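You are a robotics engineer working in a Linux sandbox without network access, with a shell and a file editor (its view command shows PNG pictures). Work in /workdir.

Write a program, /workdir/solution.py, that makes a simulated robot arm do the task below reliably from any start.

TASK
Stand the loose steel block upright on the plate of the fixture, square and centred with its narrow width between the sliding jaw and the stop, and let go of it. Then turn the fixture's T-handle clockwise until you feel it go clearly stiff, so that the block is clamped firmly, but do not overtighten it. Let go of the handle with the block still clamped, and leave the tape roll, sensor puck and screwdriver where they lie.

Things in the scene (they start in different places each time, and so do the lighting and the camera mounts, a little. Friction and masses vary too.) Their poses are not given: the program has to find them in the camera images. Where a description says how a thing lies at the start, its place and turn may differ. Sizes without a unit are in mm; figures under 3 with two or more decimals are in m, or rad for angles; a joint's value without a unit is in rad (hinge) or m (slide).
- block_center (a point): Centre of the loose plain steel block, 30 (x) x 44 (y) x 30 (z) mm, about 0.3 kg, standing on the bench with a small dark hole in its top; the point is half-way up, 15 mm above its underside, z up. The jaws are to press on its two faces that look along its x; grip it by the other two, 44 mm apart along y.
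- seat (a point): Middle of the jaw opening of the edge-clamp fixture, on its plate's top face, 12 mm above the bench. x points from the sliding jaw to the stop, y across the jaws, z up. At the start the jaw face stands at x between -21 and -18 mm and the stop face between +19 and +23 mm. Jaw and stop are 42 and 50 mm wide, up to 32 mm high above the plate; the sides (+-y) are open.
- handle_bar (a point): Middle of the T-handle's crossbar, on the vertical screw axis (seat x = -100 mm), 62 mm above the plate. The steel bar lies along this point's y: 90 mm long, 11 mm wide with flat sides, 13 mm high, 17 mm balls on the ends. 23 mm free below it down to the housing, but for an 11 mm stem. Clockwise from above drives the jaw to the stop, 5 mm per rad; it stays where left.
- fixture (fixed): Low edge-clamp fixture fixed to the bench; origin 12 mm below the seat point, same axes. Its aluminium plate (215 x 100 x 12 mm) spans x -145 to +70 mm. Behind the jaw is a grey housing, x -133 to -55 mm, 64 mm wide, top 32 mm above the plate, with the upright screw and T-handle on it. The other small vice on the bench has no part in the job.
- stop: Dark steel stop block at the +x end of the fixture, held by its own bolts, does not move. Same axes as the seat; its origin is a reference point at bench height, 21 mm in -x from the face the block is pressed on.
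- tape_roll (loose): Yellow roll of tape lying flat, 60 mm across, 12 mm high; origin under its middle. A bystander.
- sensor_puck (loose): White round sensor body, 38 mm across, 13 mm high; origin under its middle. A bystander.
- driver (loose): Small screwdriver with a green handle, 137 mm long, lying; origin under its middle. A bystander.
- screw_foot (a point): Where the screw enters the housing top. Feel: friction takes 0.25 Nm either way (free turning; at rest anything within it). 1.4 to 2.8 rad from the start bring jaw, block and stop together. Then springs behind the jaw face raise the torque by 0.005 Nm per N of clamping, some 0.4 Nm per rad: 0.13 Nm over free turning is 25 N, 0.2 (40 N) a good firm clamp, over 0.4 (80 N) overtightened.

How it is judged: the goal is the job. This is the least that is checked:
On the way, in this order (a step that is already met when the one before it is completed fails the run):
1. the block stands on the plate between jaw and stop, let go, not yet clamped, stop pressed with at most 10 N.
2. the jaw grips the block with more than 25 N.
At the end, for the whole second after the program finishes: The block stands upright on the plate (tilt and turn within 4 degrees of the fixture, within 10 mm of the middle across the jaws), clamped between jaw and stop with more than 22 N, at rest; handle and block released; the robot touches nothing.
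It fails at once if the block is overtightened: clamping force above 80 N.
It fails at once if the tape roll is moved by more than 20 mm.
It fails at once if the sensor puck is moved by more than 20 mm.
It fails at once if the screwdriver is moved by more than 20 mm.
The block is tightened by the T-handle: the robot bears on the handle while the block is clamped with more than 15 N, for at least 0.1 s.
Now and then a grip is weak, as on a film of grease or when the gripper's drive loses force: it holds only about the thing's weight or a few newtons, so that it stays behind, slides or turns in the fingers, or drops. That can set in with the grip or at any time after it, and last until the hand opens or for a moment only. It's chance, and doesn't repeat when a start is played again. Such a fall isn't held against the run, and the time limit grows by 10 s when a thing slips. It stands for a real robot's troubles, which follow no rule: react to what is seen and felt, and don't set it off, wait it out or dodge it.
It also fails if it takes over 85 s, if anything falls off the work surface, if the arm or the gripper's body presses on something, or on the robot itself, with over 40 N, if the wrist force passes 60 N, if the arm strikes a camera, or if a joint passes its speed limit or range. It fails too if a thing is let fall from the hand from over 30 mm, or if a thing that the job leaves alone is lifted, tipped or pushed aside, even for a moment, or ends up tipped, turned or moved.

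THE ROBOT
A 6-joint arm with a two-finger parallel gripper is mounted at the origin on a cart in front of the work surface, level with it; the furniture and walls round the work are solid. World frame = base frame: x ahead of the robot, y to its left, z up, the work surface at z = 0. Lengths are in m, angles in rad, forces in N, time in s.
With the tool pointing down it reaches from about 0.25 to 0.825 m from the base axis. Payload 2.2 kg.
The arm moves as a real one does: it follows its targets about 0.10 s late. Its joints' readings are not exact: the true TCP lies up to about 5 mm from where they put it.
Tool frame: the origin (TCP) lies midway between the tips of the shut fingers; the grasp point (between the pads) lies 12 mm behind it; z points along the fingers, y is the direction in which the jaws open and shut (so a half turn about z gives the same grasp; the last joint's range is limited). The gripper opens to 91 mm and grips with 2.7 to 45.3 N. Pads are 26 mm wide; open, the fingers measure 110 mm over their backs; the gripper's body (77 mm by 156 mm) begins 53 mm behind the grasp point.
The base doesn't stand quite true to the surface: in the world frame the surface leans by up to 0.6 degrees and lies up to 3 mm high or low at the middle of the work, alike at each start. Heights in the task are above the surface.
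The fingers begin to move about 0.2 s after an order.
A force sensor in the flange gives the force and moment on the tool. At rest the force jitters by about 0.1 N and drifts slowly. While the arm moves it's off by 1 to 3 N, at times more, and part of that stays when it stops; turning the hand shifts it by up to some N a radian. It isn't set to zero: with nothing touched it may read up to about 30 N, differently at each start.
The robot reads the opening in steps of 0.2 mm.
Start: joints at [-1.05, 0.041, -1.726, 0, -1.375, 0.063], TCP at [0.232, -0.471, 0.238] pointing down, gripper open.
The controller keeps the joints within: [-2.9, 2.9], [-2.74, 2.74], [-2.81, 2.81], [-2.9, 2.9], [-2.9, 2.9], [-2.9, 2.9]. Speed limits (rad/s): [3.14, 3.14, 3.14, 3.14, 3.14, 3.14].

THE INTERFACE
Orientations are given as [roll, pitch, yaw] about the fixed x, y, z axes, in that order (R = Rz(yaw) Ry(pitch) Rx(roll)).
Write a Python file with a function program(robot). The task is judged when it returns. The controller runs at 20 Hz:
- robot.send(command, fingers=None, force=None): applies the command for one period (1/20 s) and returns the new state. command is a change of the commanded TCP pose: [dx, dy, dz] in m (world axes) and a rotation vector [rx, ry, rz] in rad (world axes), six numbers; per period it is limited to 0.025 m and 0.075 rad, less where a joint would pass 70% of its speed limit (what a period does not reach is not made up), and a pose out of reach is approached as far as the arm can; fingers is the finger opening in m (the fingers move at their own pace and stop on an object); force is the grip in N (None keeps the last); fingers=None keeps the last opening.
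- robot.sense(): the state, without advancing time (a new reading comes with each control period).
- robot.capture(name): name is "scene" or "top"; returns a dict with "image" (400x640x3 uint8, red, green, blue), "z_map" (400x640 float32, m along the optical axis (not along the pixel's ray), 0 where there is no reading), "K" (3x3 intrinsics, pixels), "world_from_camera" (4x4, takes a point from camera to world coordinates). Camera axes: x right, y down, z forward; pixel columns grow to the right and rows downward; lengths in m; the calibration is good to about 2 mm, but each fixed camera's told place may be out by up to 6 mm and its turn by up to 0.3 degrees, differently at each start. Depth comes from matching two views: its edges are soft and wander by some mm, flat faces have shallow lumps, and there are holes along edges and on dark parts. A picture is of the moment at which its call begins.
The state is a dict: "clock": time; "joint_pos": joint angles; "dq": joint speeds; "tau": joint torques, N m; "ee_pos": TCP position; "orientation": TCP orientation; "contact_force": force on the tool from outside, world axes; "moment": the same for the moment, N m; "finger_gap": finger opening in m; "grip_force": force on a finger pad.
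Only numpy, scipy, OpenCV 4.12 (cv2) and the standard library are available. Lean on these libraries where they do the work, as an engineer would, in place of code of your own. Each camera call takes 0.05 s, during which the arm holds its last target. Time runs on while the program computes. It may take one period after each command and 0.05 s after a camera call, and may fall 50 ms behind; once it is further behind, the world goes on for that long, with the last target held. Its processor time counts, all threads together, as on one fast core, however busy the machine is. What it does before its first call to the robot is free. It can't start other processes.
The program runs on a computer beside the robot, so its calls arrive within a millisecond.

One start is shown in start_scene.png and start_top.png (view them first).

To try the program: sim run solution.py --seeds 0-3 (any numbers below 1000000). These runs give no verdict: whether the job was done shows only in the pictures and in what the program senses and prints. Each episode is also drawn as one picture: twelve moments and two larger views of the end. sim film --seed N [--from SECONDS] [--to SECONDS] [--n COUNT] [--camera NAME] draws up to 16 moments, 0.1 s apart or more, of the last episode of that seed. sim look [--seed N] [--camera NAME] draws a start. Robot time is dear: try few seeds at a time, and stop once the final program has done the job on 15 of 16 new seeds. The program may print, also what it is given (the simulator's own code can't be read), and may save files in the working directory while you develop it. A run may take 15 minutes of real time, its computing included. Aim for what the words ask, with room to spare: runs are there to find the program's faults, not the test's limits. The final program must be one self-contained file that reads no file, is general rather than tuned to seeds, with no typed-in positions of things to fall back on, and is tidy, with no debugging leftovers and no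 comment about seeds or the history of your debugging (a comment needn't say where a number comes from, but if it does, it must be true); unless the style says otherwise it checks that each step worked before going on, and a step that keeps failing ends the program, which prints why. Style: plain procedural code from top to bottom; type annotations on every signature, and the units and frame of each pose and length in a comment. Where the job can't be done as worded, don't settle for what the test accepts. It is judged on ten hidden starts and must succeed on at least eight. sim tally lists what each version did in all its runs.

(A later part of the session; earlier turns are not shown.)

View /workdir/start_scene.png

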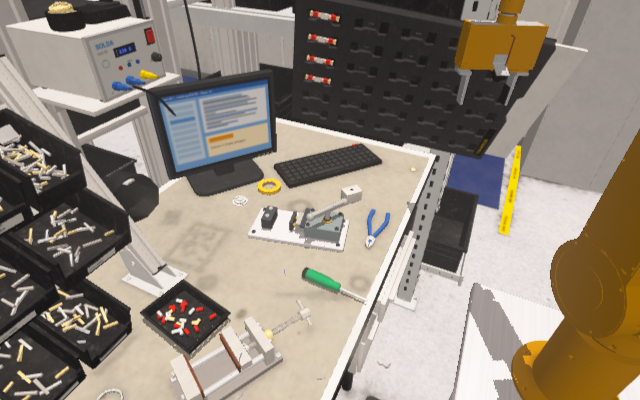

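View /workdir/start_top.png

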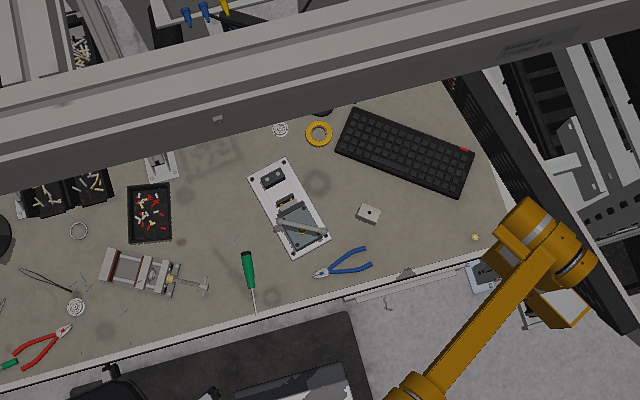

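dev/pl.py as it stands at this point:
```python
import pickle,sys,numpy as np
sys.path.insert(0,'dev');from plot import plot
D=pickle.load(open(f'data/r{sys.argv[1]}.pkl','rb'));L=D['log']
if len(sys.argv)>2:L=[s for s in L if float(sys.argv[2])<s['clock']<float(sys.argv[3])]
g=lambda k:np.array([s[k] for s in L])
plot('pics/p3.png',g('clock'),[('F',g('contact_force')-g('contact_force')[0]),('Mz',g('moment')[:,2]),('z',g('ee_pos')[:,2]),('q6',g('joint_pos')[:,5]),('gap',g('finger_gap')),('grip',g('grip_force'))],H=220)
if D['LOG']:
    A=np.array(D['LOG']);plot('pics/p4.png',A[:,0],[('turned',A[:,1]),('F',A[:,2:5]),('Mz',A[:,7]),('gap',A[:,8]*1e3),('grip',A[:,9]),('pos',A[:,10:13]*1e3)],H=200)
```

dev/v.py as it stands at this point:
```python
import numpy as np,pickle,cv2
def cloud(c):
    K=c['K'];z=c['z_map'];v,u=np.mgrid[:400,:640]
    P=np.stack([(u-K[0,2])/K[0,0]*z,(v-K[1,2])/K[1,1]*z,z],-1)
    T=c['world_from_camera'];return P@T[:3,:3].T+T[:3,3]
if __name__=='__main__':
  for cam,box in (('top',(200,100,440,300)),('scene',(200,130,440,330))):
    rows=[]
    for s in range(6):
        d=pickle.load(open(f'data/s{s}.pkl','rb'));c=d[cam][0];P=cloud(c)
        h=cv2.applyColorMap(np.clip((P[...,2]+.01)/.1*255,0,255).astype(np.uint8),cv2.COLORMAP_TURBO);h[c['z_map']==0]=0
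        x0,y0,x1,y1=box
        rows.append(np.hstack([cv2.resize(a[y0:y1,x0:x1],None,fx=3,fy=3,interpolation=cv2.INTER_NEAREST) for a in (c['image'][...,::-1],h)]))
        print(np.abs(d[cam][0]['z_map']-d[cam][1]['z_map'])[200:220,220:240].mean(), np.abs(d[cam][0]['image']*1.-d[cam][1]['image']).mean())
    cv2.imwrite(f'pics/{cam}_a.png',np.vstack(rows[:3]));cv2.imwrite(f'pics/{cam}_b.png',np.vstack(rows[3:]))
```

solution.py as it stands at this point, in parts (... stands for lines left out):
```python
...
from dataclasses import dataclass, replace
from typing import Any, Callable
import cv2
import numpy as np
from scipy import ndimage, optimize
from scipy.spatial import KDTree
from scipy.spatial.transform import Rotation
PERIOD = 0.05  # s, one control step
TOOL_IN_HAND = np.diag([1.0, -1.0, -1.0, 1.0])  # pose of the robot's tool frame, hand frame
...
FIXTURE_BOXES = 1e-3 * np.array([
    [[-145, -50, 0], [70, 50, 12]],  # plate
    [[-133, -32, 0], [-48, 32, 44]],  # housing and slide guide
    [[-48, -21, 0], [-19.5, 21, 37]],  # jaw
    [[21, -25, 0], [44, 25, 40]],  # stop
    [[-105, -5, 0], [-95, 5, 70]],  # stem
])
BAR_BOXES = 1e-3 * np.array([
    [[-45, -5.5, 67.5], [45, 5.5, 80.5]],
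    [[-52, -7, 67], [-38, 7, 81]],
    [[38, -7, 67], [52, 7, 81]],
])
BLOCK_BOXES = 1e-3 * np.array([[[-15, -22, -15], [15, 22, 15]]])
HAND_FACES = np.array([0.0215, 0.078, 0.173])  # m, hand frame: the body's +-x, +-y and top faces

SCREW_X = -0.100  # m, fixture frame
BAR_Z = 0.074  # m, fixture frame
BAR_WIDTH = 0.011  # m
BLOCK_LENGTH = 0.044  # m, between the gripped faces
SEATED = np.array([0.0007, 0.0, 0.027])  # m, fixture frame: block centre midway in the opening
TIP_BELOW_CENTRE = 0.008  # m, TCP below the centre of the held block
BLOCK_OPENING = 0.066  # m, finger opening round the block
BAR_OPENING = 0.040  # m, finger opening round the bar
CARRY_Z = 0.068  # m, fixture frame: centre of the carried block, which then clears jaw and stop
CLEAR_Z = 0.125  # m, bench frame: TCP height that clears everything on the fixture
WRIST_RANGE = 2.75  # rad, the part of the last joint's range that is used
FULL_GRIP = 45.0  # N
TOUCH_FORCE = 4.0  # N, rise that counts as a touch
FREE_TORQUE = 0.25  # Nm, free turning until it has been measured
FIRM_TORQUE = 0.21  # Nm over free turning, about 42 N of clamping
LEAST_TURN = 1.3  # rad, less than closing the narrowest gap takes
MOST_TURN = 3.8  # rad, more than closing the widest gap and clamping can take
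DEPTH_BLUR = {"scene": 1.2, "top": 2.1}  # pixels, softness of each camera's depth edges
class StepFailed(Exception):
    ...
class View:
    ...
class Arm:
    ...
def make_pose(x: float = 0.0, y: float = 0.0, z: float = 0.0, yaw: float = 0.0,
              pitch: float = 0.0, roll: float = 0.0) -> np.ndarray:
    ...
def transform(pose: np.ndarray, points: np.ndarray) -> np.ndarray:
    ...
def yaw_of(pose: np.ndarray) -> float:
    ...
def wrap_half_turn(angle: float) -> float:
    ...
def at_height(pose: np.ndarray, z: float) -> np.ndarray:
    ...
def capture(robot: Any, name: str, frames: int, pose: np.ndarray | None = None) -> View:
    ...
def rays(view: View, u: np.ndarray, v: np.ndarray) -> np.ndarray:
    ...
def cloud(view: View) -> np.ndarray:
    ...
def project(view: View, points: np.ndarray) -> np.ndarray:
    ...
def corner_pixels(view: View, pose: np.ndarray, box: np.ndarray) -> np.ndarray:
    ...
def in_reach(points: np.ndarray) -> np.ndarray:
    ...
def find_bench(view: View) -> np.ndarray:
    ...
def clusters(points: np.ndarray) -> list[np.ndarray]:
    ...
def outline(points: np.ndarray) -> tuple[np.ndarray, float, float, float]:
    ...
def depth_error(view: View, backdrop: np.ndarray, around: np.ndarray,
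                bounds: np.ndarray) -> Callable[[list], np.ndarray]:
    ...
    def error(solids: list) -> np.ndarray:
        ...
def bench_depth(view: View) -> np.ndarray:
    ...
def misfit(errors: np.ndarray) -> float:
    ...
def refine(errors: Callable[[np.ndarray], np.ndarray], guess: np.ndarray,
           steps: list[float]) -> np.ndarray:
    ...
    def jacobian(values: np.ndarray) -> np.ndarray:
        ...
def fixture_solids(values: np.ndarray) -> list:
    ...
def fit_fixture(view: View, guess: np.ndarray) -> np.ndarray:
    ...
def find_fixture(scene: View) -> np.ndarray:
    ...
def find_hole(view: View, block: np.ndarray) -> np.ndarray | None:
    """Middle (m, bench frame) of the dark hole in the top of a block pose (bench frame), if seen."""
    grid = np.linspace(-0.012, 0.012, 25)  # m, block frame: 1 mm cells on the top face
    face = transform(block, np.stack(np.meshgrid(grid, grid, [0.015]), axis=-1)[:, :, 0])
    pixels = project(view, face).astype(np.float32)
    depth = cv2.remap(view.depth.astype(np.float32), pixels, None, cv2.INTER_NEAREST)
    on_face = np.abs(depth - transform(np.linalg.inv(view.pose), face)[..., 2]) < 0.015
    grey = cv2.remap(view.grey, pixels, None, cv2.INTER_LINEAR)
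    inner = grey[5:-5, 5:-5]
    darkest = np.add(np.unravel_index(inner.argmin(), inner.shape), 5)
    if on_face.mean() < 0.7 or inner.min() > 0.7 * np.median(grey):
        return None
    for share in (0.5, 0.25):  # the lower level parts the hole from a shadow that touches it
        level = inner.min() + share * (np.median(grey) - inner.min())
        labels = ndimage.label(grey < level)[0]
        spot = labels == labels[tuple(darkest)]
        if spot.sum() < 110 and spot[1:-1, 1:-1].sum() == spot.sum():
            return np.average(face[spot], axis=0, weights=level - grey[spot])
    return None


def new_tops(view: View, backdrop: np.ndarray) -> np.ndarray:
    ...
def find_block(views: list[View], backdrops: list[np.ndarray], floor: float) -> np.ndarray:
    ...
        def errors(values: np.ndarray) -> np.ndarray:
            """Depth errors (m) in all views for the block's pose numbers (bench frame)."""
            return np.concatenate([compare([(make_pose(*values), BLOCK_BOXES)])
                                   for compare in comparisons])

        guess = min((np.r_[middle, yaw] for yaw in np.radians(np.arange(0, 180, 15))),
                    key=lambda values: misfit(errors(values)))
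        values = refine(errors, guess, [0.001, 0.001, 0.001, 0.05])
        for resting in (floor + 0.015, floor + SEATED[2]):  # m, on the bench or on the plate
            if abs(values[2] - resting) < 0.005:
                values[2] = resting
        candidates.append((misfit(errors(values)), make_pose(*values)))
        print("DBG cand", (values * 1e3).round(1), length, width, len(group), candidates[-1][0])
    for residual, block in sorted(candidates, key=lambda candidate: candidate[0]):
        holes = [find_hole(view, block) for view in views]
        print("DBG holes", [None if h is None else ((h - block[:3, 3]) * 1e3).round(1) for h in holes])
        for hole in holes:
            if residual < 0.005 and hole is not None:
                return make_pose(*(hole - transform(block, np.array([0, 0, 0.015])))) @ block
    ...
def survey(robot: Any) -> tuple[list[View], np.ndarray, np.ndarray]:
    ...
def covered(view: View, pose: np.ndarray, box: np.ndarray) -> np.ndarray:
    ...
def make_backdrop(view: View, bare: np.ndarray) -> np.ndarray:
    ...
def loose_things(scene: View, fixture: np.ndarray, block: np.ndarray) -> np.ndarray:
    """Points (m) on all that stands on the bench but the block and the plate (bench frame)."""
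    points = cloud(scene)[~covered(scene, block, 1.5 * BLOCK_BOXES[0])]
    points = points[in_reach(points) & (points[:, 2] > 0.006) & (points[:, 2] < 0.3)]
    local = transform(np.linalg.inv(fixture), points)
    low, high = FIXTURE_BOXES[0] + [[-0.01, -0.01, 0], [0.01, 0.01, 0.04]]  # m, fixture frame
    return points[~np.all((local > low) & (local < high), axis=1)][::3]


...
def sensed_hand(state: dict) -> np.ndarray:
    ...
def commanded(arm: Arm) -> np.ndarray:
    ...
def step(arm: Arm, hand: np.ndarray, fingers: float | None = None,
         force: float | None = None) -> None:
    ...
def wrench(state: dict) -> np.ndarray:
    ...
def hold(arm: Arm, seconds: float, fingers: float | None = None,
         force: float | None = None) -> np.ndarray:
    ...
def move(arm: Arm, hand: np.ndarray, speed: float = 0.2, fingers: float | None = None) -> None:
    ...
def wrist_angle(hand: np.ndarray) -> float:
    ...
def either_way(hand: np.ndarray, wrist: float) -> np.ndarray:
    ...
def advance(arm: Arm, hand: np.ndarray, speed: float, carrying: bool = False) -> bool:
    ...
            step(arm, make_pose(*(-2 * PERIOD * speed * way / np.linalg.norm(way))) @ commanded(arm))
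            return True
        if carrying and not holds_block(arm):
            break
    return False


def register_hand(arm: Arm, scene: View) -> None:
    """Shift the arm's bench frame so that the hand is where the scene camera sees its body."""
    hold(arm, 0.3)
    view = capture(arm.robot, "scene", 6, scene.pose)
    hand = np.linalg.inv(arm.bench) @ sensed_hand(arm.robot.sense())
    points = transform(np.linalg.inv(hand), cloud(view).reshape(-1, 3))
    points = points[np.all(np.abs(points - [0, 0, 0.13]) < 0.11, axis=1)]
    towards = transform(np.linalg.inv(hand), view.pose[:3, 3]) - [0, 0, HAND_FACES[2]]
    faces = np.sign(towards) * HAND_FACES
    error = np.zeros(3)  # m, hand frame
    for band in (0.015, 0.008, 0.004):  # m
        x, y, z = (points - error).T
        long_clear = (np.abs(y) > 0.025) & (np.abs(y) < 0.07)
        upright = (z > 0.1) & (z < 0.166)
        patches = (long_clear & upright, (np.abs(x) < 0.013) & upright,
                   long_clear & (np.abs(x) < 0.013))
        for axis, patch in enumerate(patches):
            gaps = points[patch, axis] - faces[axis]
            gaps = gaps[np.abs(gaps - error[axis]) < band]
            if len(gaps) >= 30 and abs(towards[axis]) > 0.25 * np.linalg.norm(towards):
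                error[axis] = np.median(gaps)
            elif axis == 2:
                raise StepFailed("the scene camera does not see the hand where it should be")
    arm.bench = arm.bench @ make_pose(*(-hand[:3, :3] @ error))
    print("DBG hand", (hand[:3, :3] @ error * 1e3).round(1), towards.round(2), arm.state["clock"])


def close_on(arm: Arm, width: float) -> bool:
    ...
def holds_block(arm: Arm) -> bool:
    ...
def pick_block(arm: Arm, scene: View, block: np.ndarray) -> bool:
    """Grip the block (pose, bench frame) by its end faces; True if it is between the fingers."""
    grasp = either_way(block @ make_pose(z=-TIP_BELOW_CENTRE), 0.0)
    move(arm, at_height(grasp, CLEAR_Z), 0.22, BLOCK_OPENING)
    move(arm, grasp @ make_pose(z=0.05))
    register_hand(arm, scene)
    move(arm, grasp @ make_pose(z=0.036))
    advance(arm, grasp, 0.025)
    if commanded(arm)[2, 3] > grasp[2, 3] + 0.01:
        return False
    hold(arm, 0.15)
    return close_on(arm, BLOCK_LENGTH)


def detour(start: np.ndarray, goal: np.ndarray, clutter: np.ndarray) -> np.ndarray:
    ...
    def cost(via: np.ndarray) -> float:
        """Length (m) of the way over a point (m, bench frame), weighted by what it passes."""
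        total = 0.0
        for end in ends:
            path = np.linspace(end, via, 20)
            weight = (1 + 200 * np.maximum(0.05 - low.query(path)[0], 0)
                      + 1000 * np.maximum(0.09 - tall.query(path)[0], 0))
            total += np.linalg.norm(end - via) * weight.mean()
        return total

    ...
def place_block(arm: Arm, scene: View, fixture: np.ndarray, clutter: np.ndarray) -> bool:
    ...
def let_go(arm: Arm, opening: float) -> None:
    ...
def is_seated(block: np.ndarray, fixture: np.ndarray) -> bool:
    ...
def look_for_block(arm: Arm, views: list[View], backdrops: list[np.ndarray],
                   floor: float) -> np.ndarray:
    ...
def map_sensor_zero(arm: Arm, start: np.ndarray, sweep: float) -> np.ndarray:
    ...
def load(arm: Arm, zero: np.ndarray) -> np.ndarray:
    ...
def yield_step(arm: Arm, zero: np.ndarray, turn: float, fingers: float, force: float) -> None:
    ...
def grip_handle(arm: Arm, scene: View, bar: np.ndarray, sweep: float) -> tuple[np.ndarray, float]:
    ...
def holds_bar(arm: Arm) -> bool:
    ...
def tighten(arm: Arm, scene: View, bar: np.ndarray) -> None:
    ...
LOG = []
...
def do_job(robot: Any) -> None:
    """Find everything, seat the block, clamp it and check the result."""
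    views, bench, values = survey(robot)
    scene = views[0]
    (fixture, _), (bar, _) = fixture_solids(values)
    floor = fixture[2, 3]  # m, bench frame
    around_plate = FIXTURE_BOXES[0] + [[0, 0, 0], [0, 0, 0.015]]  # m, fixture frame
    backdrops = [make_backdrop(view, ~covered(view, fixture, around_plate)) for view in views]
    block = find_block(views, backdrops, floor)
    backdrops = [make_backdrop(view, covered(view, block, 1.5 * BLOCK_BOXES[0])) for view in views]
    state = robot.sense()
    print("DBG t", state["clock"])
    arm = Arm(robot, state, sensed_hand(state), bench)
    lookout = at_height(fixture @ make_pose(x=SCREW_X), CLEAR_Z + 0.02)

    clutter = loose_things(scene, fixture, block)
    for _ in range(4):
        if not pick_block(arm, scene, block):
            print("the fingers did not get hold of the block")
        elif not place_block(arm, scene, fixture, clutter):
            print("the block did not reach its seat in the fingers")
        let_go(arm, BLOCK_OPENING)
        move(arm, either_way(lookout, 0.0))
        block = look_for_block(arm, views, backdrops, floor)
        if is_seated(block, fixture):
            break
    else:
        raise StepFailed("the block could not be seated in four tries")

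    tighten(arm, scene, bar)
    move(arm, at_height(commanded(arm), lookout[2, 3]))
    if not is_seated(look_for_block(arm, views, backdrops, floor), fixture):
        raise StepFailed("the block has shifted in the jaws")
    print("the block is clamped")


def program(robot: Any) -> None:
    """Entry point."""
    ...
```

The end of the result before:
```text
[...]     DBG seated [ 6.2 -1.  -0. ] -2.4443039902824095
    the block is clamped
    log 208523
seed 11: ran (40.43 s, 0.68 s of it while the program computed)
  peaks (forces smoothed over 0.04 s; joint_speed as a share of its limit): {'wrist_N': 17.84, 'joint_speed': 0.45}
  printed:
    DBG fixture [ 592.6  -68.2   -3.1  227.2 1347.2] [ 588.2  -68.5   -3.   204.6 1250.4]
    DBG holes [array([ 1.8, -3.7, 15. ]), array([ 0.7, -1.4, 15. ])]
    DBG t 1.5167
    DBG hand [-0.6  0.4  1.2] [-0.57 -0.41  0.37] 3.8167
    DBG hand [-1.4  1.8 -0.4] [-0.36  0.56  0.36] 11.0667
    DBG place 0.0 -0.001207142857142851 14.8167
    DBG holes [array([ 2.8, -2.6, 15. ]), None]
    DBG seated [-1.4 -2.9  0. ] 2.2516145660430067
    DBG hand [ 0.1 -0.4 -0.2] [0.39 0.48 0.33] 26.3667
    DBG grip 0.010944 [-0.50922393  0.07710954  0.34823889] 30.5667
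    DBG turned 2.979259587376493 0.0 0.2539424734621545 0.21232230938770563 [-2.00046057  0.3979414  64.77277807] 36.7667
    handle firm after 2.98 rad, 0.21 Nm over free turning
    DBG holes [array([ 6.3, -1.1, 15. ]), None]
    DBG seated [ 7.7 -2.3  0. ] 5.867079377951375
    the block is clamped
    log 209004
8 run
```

```bash
cd /workdir; python3 dev/pl.py 208523 4 16; sim tally; cat > dev/v9.py <<'E'
import sys,pickle,glob,numpy as np
sys.path.insert(0,'.');sys.path.insert(0,'dev');import solution as S
from v import cloud
for f in sorted(glob.glob('data/r*.pkl')):
    D=pickle.load(open(f,'rb'));L=D['log'];c=D['caps'][0][2]
    z=c['z_map'];import cv2
    ok=(cv2.morphologyEx(z,cv2.MORPH_GRADIENT,np.ones((3,3),np.uint8))<.03)&(z>0)
    P=cloud(c)[ok];P=P[(P[:,2]>.09)&(P[:,2]<.6)&(P[:,0]>.1)&(P[:,0]<.9)];P=P[~((P[:,0]<.36)&(P[:,1]>-.56+.2*(P[:,0]-.23)))]
    best=[]
    for s in L[::3]:
        Q=S.transform(np.linalg.inv(S.sensed_hand(s)),P);d=np.linalg.norm(np.maximum(abs(Q-[-.015,0,.12])-[.039,.078,.055],0),axis=1);best.append((d.min().round(3),s['clock'],P[d.argmin()].round(2).tolist()))
    g=np.array([s['grip_force'] for s in L]);gp=np.array([s['finger_gap'] for s in L])
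    print(f,min(best),'weak',((g>.1)&(g<40)&(abs(gp-.044)<.002)).sum())
E
python3 dev/v9.py
```

View /workdir/pics/p3.png

```text
version 1, dev/grab.py: 6 runs, on seeds 0-5; peak wrist force 0 N, highest fall 0 mm, largest shift of a thing to be left alone 0 mm
version 2, dev/probe.py: 1 runs, on seeds 0; peak wrist force 1 N, highest fall 0 mm, largest shift of a thing to be left alone 0 mm
version 3, dev/t.py: 2 runs, on seeds 0-1; peak wrist force 23 N, highest fall 0 mm, largest shift of a thing to be left alone 0 mm
version 4, dev/t.py: 2 runs, on seeds 2-3; peak wrist force 22 N, highest fall 0 mm, largest shift of a thing to be left alone 0 mm
version 5, dev/t.py: 8 runs, on seeds 4-11; peak wrist force 21 N, highest fall 0 mm, largest shift of a thing to be left alone 0 mm
The program as it stands hasn't run.
data/r206828.pkl (np.float64(0.056), 1.4583, [0.15, -0.58, 0.31]) weak 0
data/r207756.pkl (np.float64(0.059), 1.6, [0.14, -0.58, 0.29]) weak 0
data/r208523.pkl (np.float64(0.057), 1.5083, [0.15, -0.58, 0.29]) weak 2
data/r209004.pkl (np.float64(0.036), 10.2667, [0.78, -0.21, 0.16]) weak 0
data/r218225.pkl (np.float64(0.05), 9.5, [0.71, -0.31, 0.17]) weak 0
data/r228591.pkl (np.float64(0.05), 1.4667, [0.16, -0.57, 0.3]) weak 0
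data/r233079.pkl (np.float64(0.06), 1.7667, [0.14, -0.58, 0.32]) weak 0
data/r239429.pkl (np.float64(0.057), 1.5, [0.16, -0.58, 0.28]) weak 1
```

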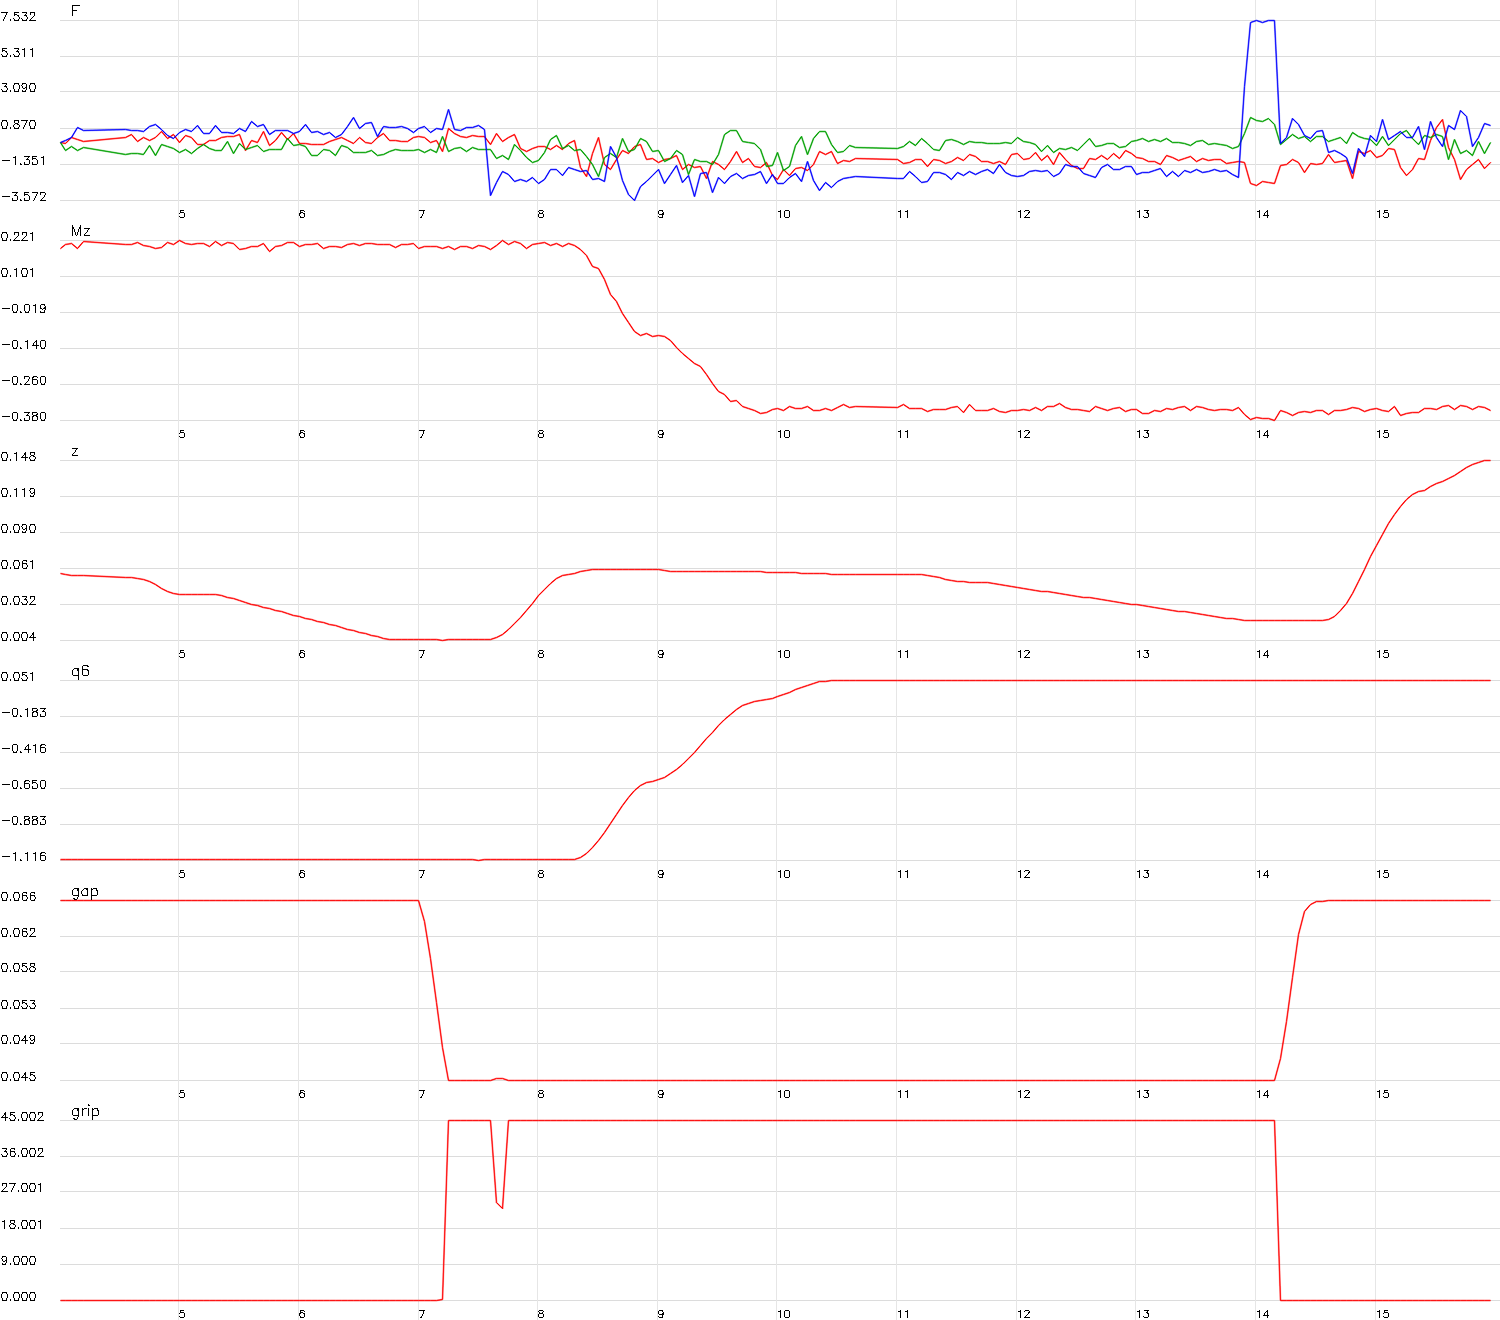

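```bash
cd /workdir; python3 - <<'E'
s=open('solution.py').read()
def between(a,b,new):
    global s
    i=s.index(a);j=s.index(b,i);s=s[:i]+new+s[j:]
def rep(a,b):
    global s
    assert a in s,a
    s=s.replace(a,b)
rep("np.meshgrid(grid, grid, [0.015])","np.meshgrid(grid, grid, [HOLE[2]])")
rep("transform(block, np.array([0, 0, 0.015]))","transform(block, HOLE)")
rep("HAND_FACES =","HOLE = np.array([0.0, 0.0, 0.0165])  # m, block frame: where the hole's dark spot appears\nHAND_FACES =")
rep("points = points[in_reach(points) & (points[:, 2] > 0.006) & (points[:, 2] < 0.3)]","points = points[(points[:, 2] > 0.006) & (points[:, 2] < 0.3)]")
rep("np.maximum(0.09 - tall","np.maximum(0.11 - tall")
rep('''    move(arm, at_height(grasp, CLEAR_Z), 0.22, BLOCK_OPENING)
    move(arm, grasp @ make_pose(z=0.05))
    register_hand(arm, scene)
    move(arm, grasp @ make_pose(z=0.036))
''','''    move(arm, corner_on(at_height(grasp, CLEAR_Z), scene), 0.22, BLOCK_OPENING)
    register_hand(arm, scene)
    move(arm, at_height(grasp, CLEAR_Z))
    move(arm, grasp @ make_pose(z=0.036))
''')
rep('''def register_hand''','''def corner_on(hand: np.ndarray, scene: View) -> np.ndarray:
    """The hand pose (bench frame) turned just enough that the camera sees two of its sides."""
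    x, y, _ = transform(np.linalg.inv(hand), scene.pose[:3, 3])
    off_diagonal = np.arctan2(y, x) % (np.pi / 2) - np.pi / 4  # rad
    return hand @ make_pose(yaw=off_diagonal - np.clip(off_diagonal, -0.25, 0.25))


def register_hand''')
between("    move(arm, at_height(commanded(arm), lookout[2, 3]))",'    print("the block is clamped")','''    move(arm, at_height(commanded(arm), lookout[2, 3]))
    hold(arm, 0.2)
    against_stop = fixture @ make_pose(*SEATED) @ make_pose(x=0.005)
    hole = find_hole(capture(robot, "scene", 6, scene.pose), against_stop)
    if hole is None:
        raise StepFailed("the block is not to be seen upright against the stop")
    print("DBG final", transform(np.linalg.inv(fixture), hole) * 1e3)
''')
open('solution.py','w').write(s)
E
cat > dev/inject.py <<'E'

_F={}
_pl=place_block
def place_block(arm,scene,fixture,clutter):
    _F['fx']=arm.bench@fixture; _F['n']=_F.get('n',0)+1; _F['on']=_F['n']==1
    r=_pl(arm,scene,fixture,clutter); _F['on']=False; return r
_ti=tighten
def tighten(*a):
    _F['ti']=True; return _ti(*a)
def _hook(s,c,fingers,force):
    if not s.log: 
        return c,fingers,force
    st=s.log[-1]
    if _F.get('on') and 't0' not in _F:
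        y=abs(transform(np.linalg.inv(_F['fx']),st['ee_pos'])[1])
        if y<DROP_Y and st['ee_pos'][2]>DROP_Z: _F['t0']=st['clock']; return c,0.047,force
    if 't0' in _F and 't1' not in _F and st['clock']>_F['t0']+.2:
        _F['t1']=1; print('injected drop at',st['clock'],transform(np.linalg.inv(_F['fx']),st['ee_pos']).round(3)); return c,0.0,force
    if _F.get('ti') and WEAK and LOG and LOG[-1][1]>WEAK and 'done' not in _F:
        if fingers is not None and fingers>.02: _F['done']=1
        else: return c,fingers,2.7
    return c,fingers,force
E
inj(){ (cat solution.py dev/tail.py dev/inject.py; echo "DROP_Y=$2;DROP_Z=$3;WEAK=$4") > dev/i$1.py; sim run dev/i$1.py --seeds $1 | grep -v 'DBG fixture\|DBG t \|^1 run'; }
rm data/r*; inj 12 0.17 0.045 0.5; inj 13 0.075 0.045 2.2; inj 14 0.06 0.045 0;  inj 15 0.01 0.045 0
```

```text
seed 12: ran (62.25 s, 0.5 s of it while the program computed)
  peaks (forces smoothed over 0.04 s; joint_speed as a share of its limit): {'wrist_N': 20.84, 'joint_speed': 0.58}
  printed:
    DBG cand [ 466.6 -238.2   12.4  172.6] 0.04676973074674606 0.02412727288901806 291 0.0023173816426977855
    DBG cand [ 639.8  478.     6.5 1604.1] 0.048409104347229004 0.019627440720796585 65 0.004773429631326018
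    DBG cand [ 730.5  117.8   68.5 1673.8] 0.04916149377822876 0.03409196063876152 631 0.007689598787246129
    DBG holes [array([ 0.9, -0.4, 16.5]), array([-1.4,  0.7, 16.5])]
    DBG hand [0.8 0.1 0.2] [-0.35  0.59  0.29] 3.3
    injected drop at 7.95 [-0.135 -0.137  0.063]
    the block did not reach its seat in the fingers
    DBG cand [ 472.9 -229.    12.4  353. ] 0.04265866056084633 0.0231492817401886 235 0.0025231882529297063
    DBG holes [array([ 0.5, -2.3, 16.5]), array([-1.9,  0. , 16.5])]
    DBG seated [-129.5 -129.1  -12. ] 3.420181459355726
    DBG hand [-0.8 -0.1 -0.4] [0.35 0.59 0.29] 12.7
    DBG hand [-0.2  0.7  0.1] [-0.17  0.55  0.36] 20.05
    DBG place 0.0 0.004364285714285734 23.4
    DBG cand [560.1 -70.7  24.4 359.5] 0.04126749187707901 0.03580045700073242 265 0.001332584137823672
    DBG holes [array([ 1.6, -1.7, 16.5]), None]
    DBG seated [ 1.  -2.6  0. ] 3.787763872266501
    DBG hand [ 0.6 -0.5 -0.5] [0.42 0.37 0.33] 35.1
    DBG grip 0.010944 [-0.7306065   0.4401949  -0.80772055] 39.3
    DBG turned 0.5917595873764926 0.13003137634169143 0.26256460976434265 -0.1673451402284567 [-3.04443982  1.08911983 63.13625435] 40.85
    taking a new grip on the handle
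    DBG hand [ 0.7  0.2 -0.2] [0.21 0.52 0.33] 50.8
    DBG grip 0.010944 [-0.20463856  2.69393939  0.27247219] 55.0
    DBG turned 1.6992595873764924 0.0 0.24856053621420893 0.2106551686761679 [-2.58577475 -0.3268075  64.64652829] 58.95
    handle firm after 2.16 rad, 0.21 Nm over free turning
    DBG final [ 5.41771186 -2.51739149 43.5       ]
    the block is clamped
    log 237981
seed 12 drawn, picture: /workdir/pics/film_20_12.png
seed 13: ran (61.04 s, 0.74 s of it while the program computed)
  peaks (forces smoothed over 0.04 s; joint_speed as a share of its limit): {'wrist_N': 20.21, 'joint_speed': 0.45}
  printed:
    DBG cand [ 279.6 -620.6   76.8 1221.9] 0.053828176110982895 0.012783153913915157 61 0.013682386468999178
    DBG cand [ 411.9 -381.9   12.4 2029.8] 0.03672070801258087 0.02612149342894554 242 0.001713868788678729
    DBG cand [ 638.2  491.8   12.4 1662.3] 0.029749147593975067 0.018952222540974617 109 0.005378140449179015
    DBG cand [663.  332.4  34.3 187.1] 0.07256883382797241 0.020182237029075623 171 0.010486714803371803
    DBG cand [ 725.4  120.8   68.8 1722.4] 0.05289763957262039 0.029307419434189796 681 0.007516674829658621
    DBG holes [array([-0.1, -1.1, 16.5]), array([ 1.1, -0.4, 16.5])]
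    DBG hand [-3.2  4.3  3. ] [-0.7   0.42  0.27] 2.9917
    the block did not reach its seat in the fingers
    DBG cand [ 410.5 -381.4   12.4 2069.5] 0.03873236104846001 0.026269974187016487 255 0.0018253051235179946
    DBG holes [array([ 0. , -1.3, 16.5]), array([ 0.8, -0.3, 16.5])]
    DBG seated [-114.4 -361.1  -12. ] -62.187543793628905
    DBG hand [ 0.  -0.3 -0.5] [-0.7   0.42  0.27] 13.4917
    DBG hand [0.7 0.5 0.7] [-0.29  0.44  0.34] 21.1417
    DBG place 0.0 0.00018571428571429252 24.7917
    DBG cand [518.7 -20.5  24.4  24.7] 0.042905401438474655 0.038041748106479645 532 0.0019085967134507278
    DBG holes [array([ 0.9, -0.6, 16.5]), array([ 1.2,  0.9, 16.5])]
    DBG seated [-0.5 -0.9  0. ] 0.651686965974644
    DBG hand [-0.2 -0.2 -0.2] [0.38 0.29 0.31] 36.1417
    DBG grip 0.010752000000000001 [-0.52144533  0.78935362 -0.54560239] 40.3417
    DBG turned 2.3017595873764916 0.13003137634169143 0.2670909064510029 -0.15704261493843236 [-2.90520723 -1.36940046 64.17159923] 44.7417
    taking a new grip on the handle
    DBG hand [ 0.4 -0.6  0.4] [ 0.45 -0.15  0.31] 50.6417
    DBG grip 0.010944 [-0.13009811 -0.81495396 -0.74548109] 54.8417
    DBG turned 1.069259587376492 0.0 0.2670909064510029 0.21764533353458831 [ 1.73059162 -0.39378516 63.9317285 ] 57.7417
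    handle firm after 3.24 rad, 0.22 Nm over free turning
    DBG final [ 7.23486443 -0.54385693 43.5       ]
    the block is clamped
    log 226144
seed 13 drawn, picture: /workdir/pics/film_21_13.png
seed 14: ran (48.25 s, 0.7 s of it while the program computed)
  peaks (forces smoothed over 0.04 s; joint_speed as a share of its limit): {'wrist_N': 10.98, 'joint_speed': 0.44}
  printed:
    DBG cand [ 272.1 -637.5   49.1 2173.3] 0.046445332467556 0.014583185315132141 82 0.013380461633961921
    DBG cand [ 469.1 -362.8   11.7 2683.9] 0.03862184286117554 0.027843566611409187 272 0.002822728714757247
    DBG cand [ 730.9  124.    68.6 1749. ] 0.051678210496902466 0.027633564546704292 603 0.007657661492586754
    DBG holes [array([ 1.5, -5. , 16.5]), array([ 0.9, -2.1, 16.5])]
    DBG hand [ 3.1  4.3 -3. ] [-0.56  0.6   0.27] 3.2
    injected drop at 10.15 [ 0.001 -0.011  0.061]
    DBG hand [-1.3  0.5  2.4] [-0.2   0.58  0.34] 10.5
    DBG place 0.0 0.03430357142857143 11.55
    the block did not reach its seat in the fingers
    DBG cand [589.9 -63.9  23.7 110.8] 0.04103855788707733 0.030518727377057076 231 0.001133701215298139
    DBG holes [array([ 1. , -2.8, 16.5]), None]
    DBG seated [ 3.6 15.  -0. ] -10.224536063053336
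    DBG hand [-1.5 -0.8 -0.6] [-0.31  0.52  0.27] 15.2
    DBG hand [1.3 0.8 0.8] [-0.21  0.58  0.34] 20.5
    DBG place 0.0 0.00018571428571429252 24.15
    DBG cand [590.2 -83.8  23.7 354.6] 0.04825042188167572 0.037808697670698166 264 0.001551276935682107
    DBG holes [array([ 0.7, -0.4, 16.5]), None]
    DBG seated [-1.3 -1.8  0. ] 3.7463339892236993
    DBG hand [ 1.1 -0.9 -1.1] [0.53 0.26 0.31] 35.55
    DBG grip 0.010944 [-0.61436132 -0.41530774  0.66843476] 39.75
    DBG turned 2.466759587376495 0.0 0.268779171653846 0.22148972393489352 [ 2.26606145 -2.41796869 65.23519595] 44.95
    handle firm after 2.47 rad, 0.22 Nm over free turning
    DBG final [ 5.52753324 -1.99234201 43.5       ]
    the block is clamped
    log 227289
seed 14 drawn, picture: /workdir/pics/film_22_14.png
seed 15: ran (47.15 s, 0.55 s of it while the program computed)
  peaks (forces smoothed over 0.04 s; joint_speed as a share of its limit): {'wrist_N': 21.2, 'joint_speed': 0.45}
  printed:
    DBG cand [ 451.5 -332.4   12.9 2780.9] 0.0395268052816391 0.02783752977848053 282 0.0021368411622294204
    DBG cand [ 728.   117.1   68.8 1685.2] 0.05678897723555565 0.027672890573740005 620 0.008008709362225632
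    DBG holes [array([ 1.7, -0.8, 16.5]), array([ 1.1, -1.2, 16.5])]
    DBG hand [-2.5 -3.9 -4.9] [-0.5   0.61  0.28] 3.1
    the block did not reach its seat in the fingers
    DBG cand [ 452.5 -327.4   12.9 2746.3] 0.04213641956448555 0.02758767269551754 288 0.0018944523330142924
    DBG holes [array([ 1.2, -0.5, 16.5]), array([ 1.4, -0.7, 16.5])]
    DBG seated [-100.1 -255.2  -12. ] -17.84369735980475
    DBG hand [-0.1  0.1 -0.4] [-0.52  0.59  0.28] 12.65
    DBG hand [1.7 1.8 1.4] [-0.41  0.46  0.34] 19.7
    DBG place 0.0 -0.0005107142857142775 23.4
    DBG cand [572.1 -81.2  24.9  -3.9] 0.041040901094675064 0.034088827669620514 261 0.001890023361040303
    DBG holes [array([ 2.6, -0.3, 16.5]), None]
    DBG seated [-0.1  0.4  0. ] 4.582398035183842
    DBG hand [-0.4  0.3 -0.7] [0.24 0.5  0.31] 34.75
    DBG grip 0.010944 [-0.30033487  1.94732512  0.20216483] 38.95
    DBG turned 2.2692595873764967 0.0 0.25656964272596205 0.21575455004521926 [-2.68687246 -0.97893282 62.92770282] 43.85
    handle firm after 2.27 rad, 0.22 Nm over free turning
    DBG final [ 4.42383663  0.37992249 43.5       ]
    the block is clamped
    log 203106
seed 15 drawn, picture: /workdir/pics/film_23_15.png
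```

```bash
cd /workdir; cat > dev/inj.sh <<'E'
inj(){ (cat ${SRC:-solution.py} dev/tail.py dev/inject.py; echo "DROP_Y=$2;DROP_Z=$3;WEAK=$4") > dev/i$1.py; sim run dev/i$1.py --seeds $1 | grep -v 'DBG fixture\|DBG t \|^1 run\|DBG hand\|DBG grip'; }
E
. dev/inj.sh; inj 16 0.0815 0.045 0;  inj 17 0.079 0.045 0; inj 18 0.074 0.045 0
```

```text
seed 16: ran (16.42 s, 0.72 s of it while the program computed)
  peaks (forces smoothed over 0.04 s; joint_speed as a share of its limit): {'wrist_N': 4.03, 'joint_speed': 0.26}
  printed:
    DBG cand [ 522.9 -261.6   12.4 3021.4] 0.04313819110393524 0.025607004761695862 271 0.0015953547724756917
    DBG cand [ 733.2  120.9   68.7 1665. ] 0.058617785573005676 0.028401454910635948 540 0.007319249134188208
    DBG holes [array([ 1.6,  0.1, 16.5]), array([ 0.9,  1.3, 16.5])]
    injected drop at 10.625 [ 0.001 -0.06   0.061]
    DBG place 0.0 0.03430357142857143 12.275
    the block did not reach its seat in the fingers
    stopped: no upright block is to be seen
    log 218277
seed 16 drawn, picture: /workdir/pics/film_24_16.png
seed 17: ran (49.65 s, 0.6 s of it while the program computed)
  peaks (forces smoothed over 0.04 s; joint_speed as a share of its limit): {'wrist_N': 17.99, 'joint_speed': 0.45}
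  printed:
    DBG cand [ 490.1 -165.8   12.2 1881.1] 0.038586877286434174 0.027881396934390068 320 0.001789763004728234
    DBG cand [ 735.1  124.2   68.6 1795.5] 0.053850069642066956 0.03008166514337063 613 0.007400326560673425
    DBG holes [array([ 0.6, -1.3, 16.5]), array([-1.2,  1.4, 16.5])]
    injected drop at 10.55 [ 0.001 -0.04   0.061]
    DBG place 0.0 0.03430357142857144 12.1
    the block did not reach its seat in the fingers
    DBG cand [662.   -8.5  24.2 -76.1] 0.04039373621344566 0.03615349158644676 252 0.0014006589851582954
    DBG holes [array([ 1.8, -0.1, 16.5]), None]
    DBG seated [ 0.7 -5.8 -0. ] -3.425444811404679
    DBG place 0.0 0.00018571428571428905 24.7
    DBG cand [661.2  -3.5  24.2  -8.4] 0.04151025786995888 0.03573235869407654 260 0.0012490776989588987
    DBG holes [array([ 2.1, -0.1, 16.5]), None]
    DBG seated [ 0.  -0.9  0. ] 0.45515348008883055
    DBG turned 3.019259587376492 0.0 0.24516762816962048 0.21609871725323046 [-2.54260109 -3.10057277 62.2282221 ] 46.35
    handle firm after 3.02 rad, 0.22 Nm over free turning
    DBG final [ 7.57234507 -0.69312767 43.5       ]
    the block is clamped
    log 229787
seed 17 drawn, picture: /workdir/pics/film_25_17.png
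seed 18: ran (52.84 s, 0.44 s of it while the program computed)
  peaks (forces smoothed over 0.04 s; joint_speed as a share of its limit): {'wrist_N': 15.95, 'joint_speed': 0.44}
  printed:
    DBG cand [ 479.1 -268.1   12.3  -53.1] 0.035999588668346405 0.02407202683389187 219 0.002111363838884154
    DBG cand [ 729.5  118.    67.  1663.3] 0.056225843727588654 0.027868302538990974 573 0.007902940861586185
    DBG holes [array([ 1.9, -0.8, 16.5]), array([ 1.9,  2.3, 16.5])]
    injected drop at 9.9417 [ 0.001 -0.028  0.061]
    DBG place 0.0 0.03430357142857143 11.4417
    the block did not reach its seat in the fingers
    DBG cand [ 638.6  -22.4   24.3 3099.3] 0.04135511815547943 0.030049527063965797 205 0.0016376966036913902
    DBG holes [array([-0. , -0.3, 16.5]), None]
    DBG seated [ 4.5 21.9  0. ] 1.5334053442078306
    the fingers did not get hold of the block
    DBG cand [ 638.   -21.9   24.3 3032.3] 0.03978773579001427 0.02973547950387001 206 0.001535692437668502
    DBG holes [array([ 0.5, -0.8, 16.5]), None]
    DBG seated [ 4.5 21.9  0. ] -2.3071666202125383
    DBG place 0.0 0.0008821428571428556 29.3417
    DBG cand [630.9 -44.2  24.3  18.9] 0.04213792458176613 0.03746788948774338 223 0.00199168999151675
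    DBG holes [array([ 1.2, -0.5, 16.5]), None]
    DBG seated [-0.4 -0.4  0. ] 5.042017613621186
    DBG turned 2.3717595873764963 0.0 0.2568023670900566 0.21726195132823667 [ 0.52434508 -1.44807685 65.78190913] 49.5417
    handle firm after 2.37 rad, 0.22 Nm over free turning
    DBG final [ 6.24147794 -0.85101339 43.5       ]
    the block is clamped
    log 228403
seed 18 drawn, picture: /workdir/pics/film_26_18.png
```

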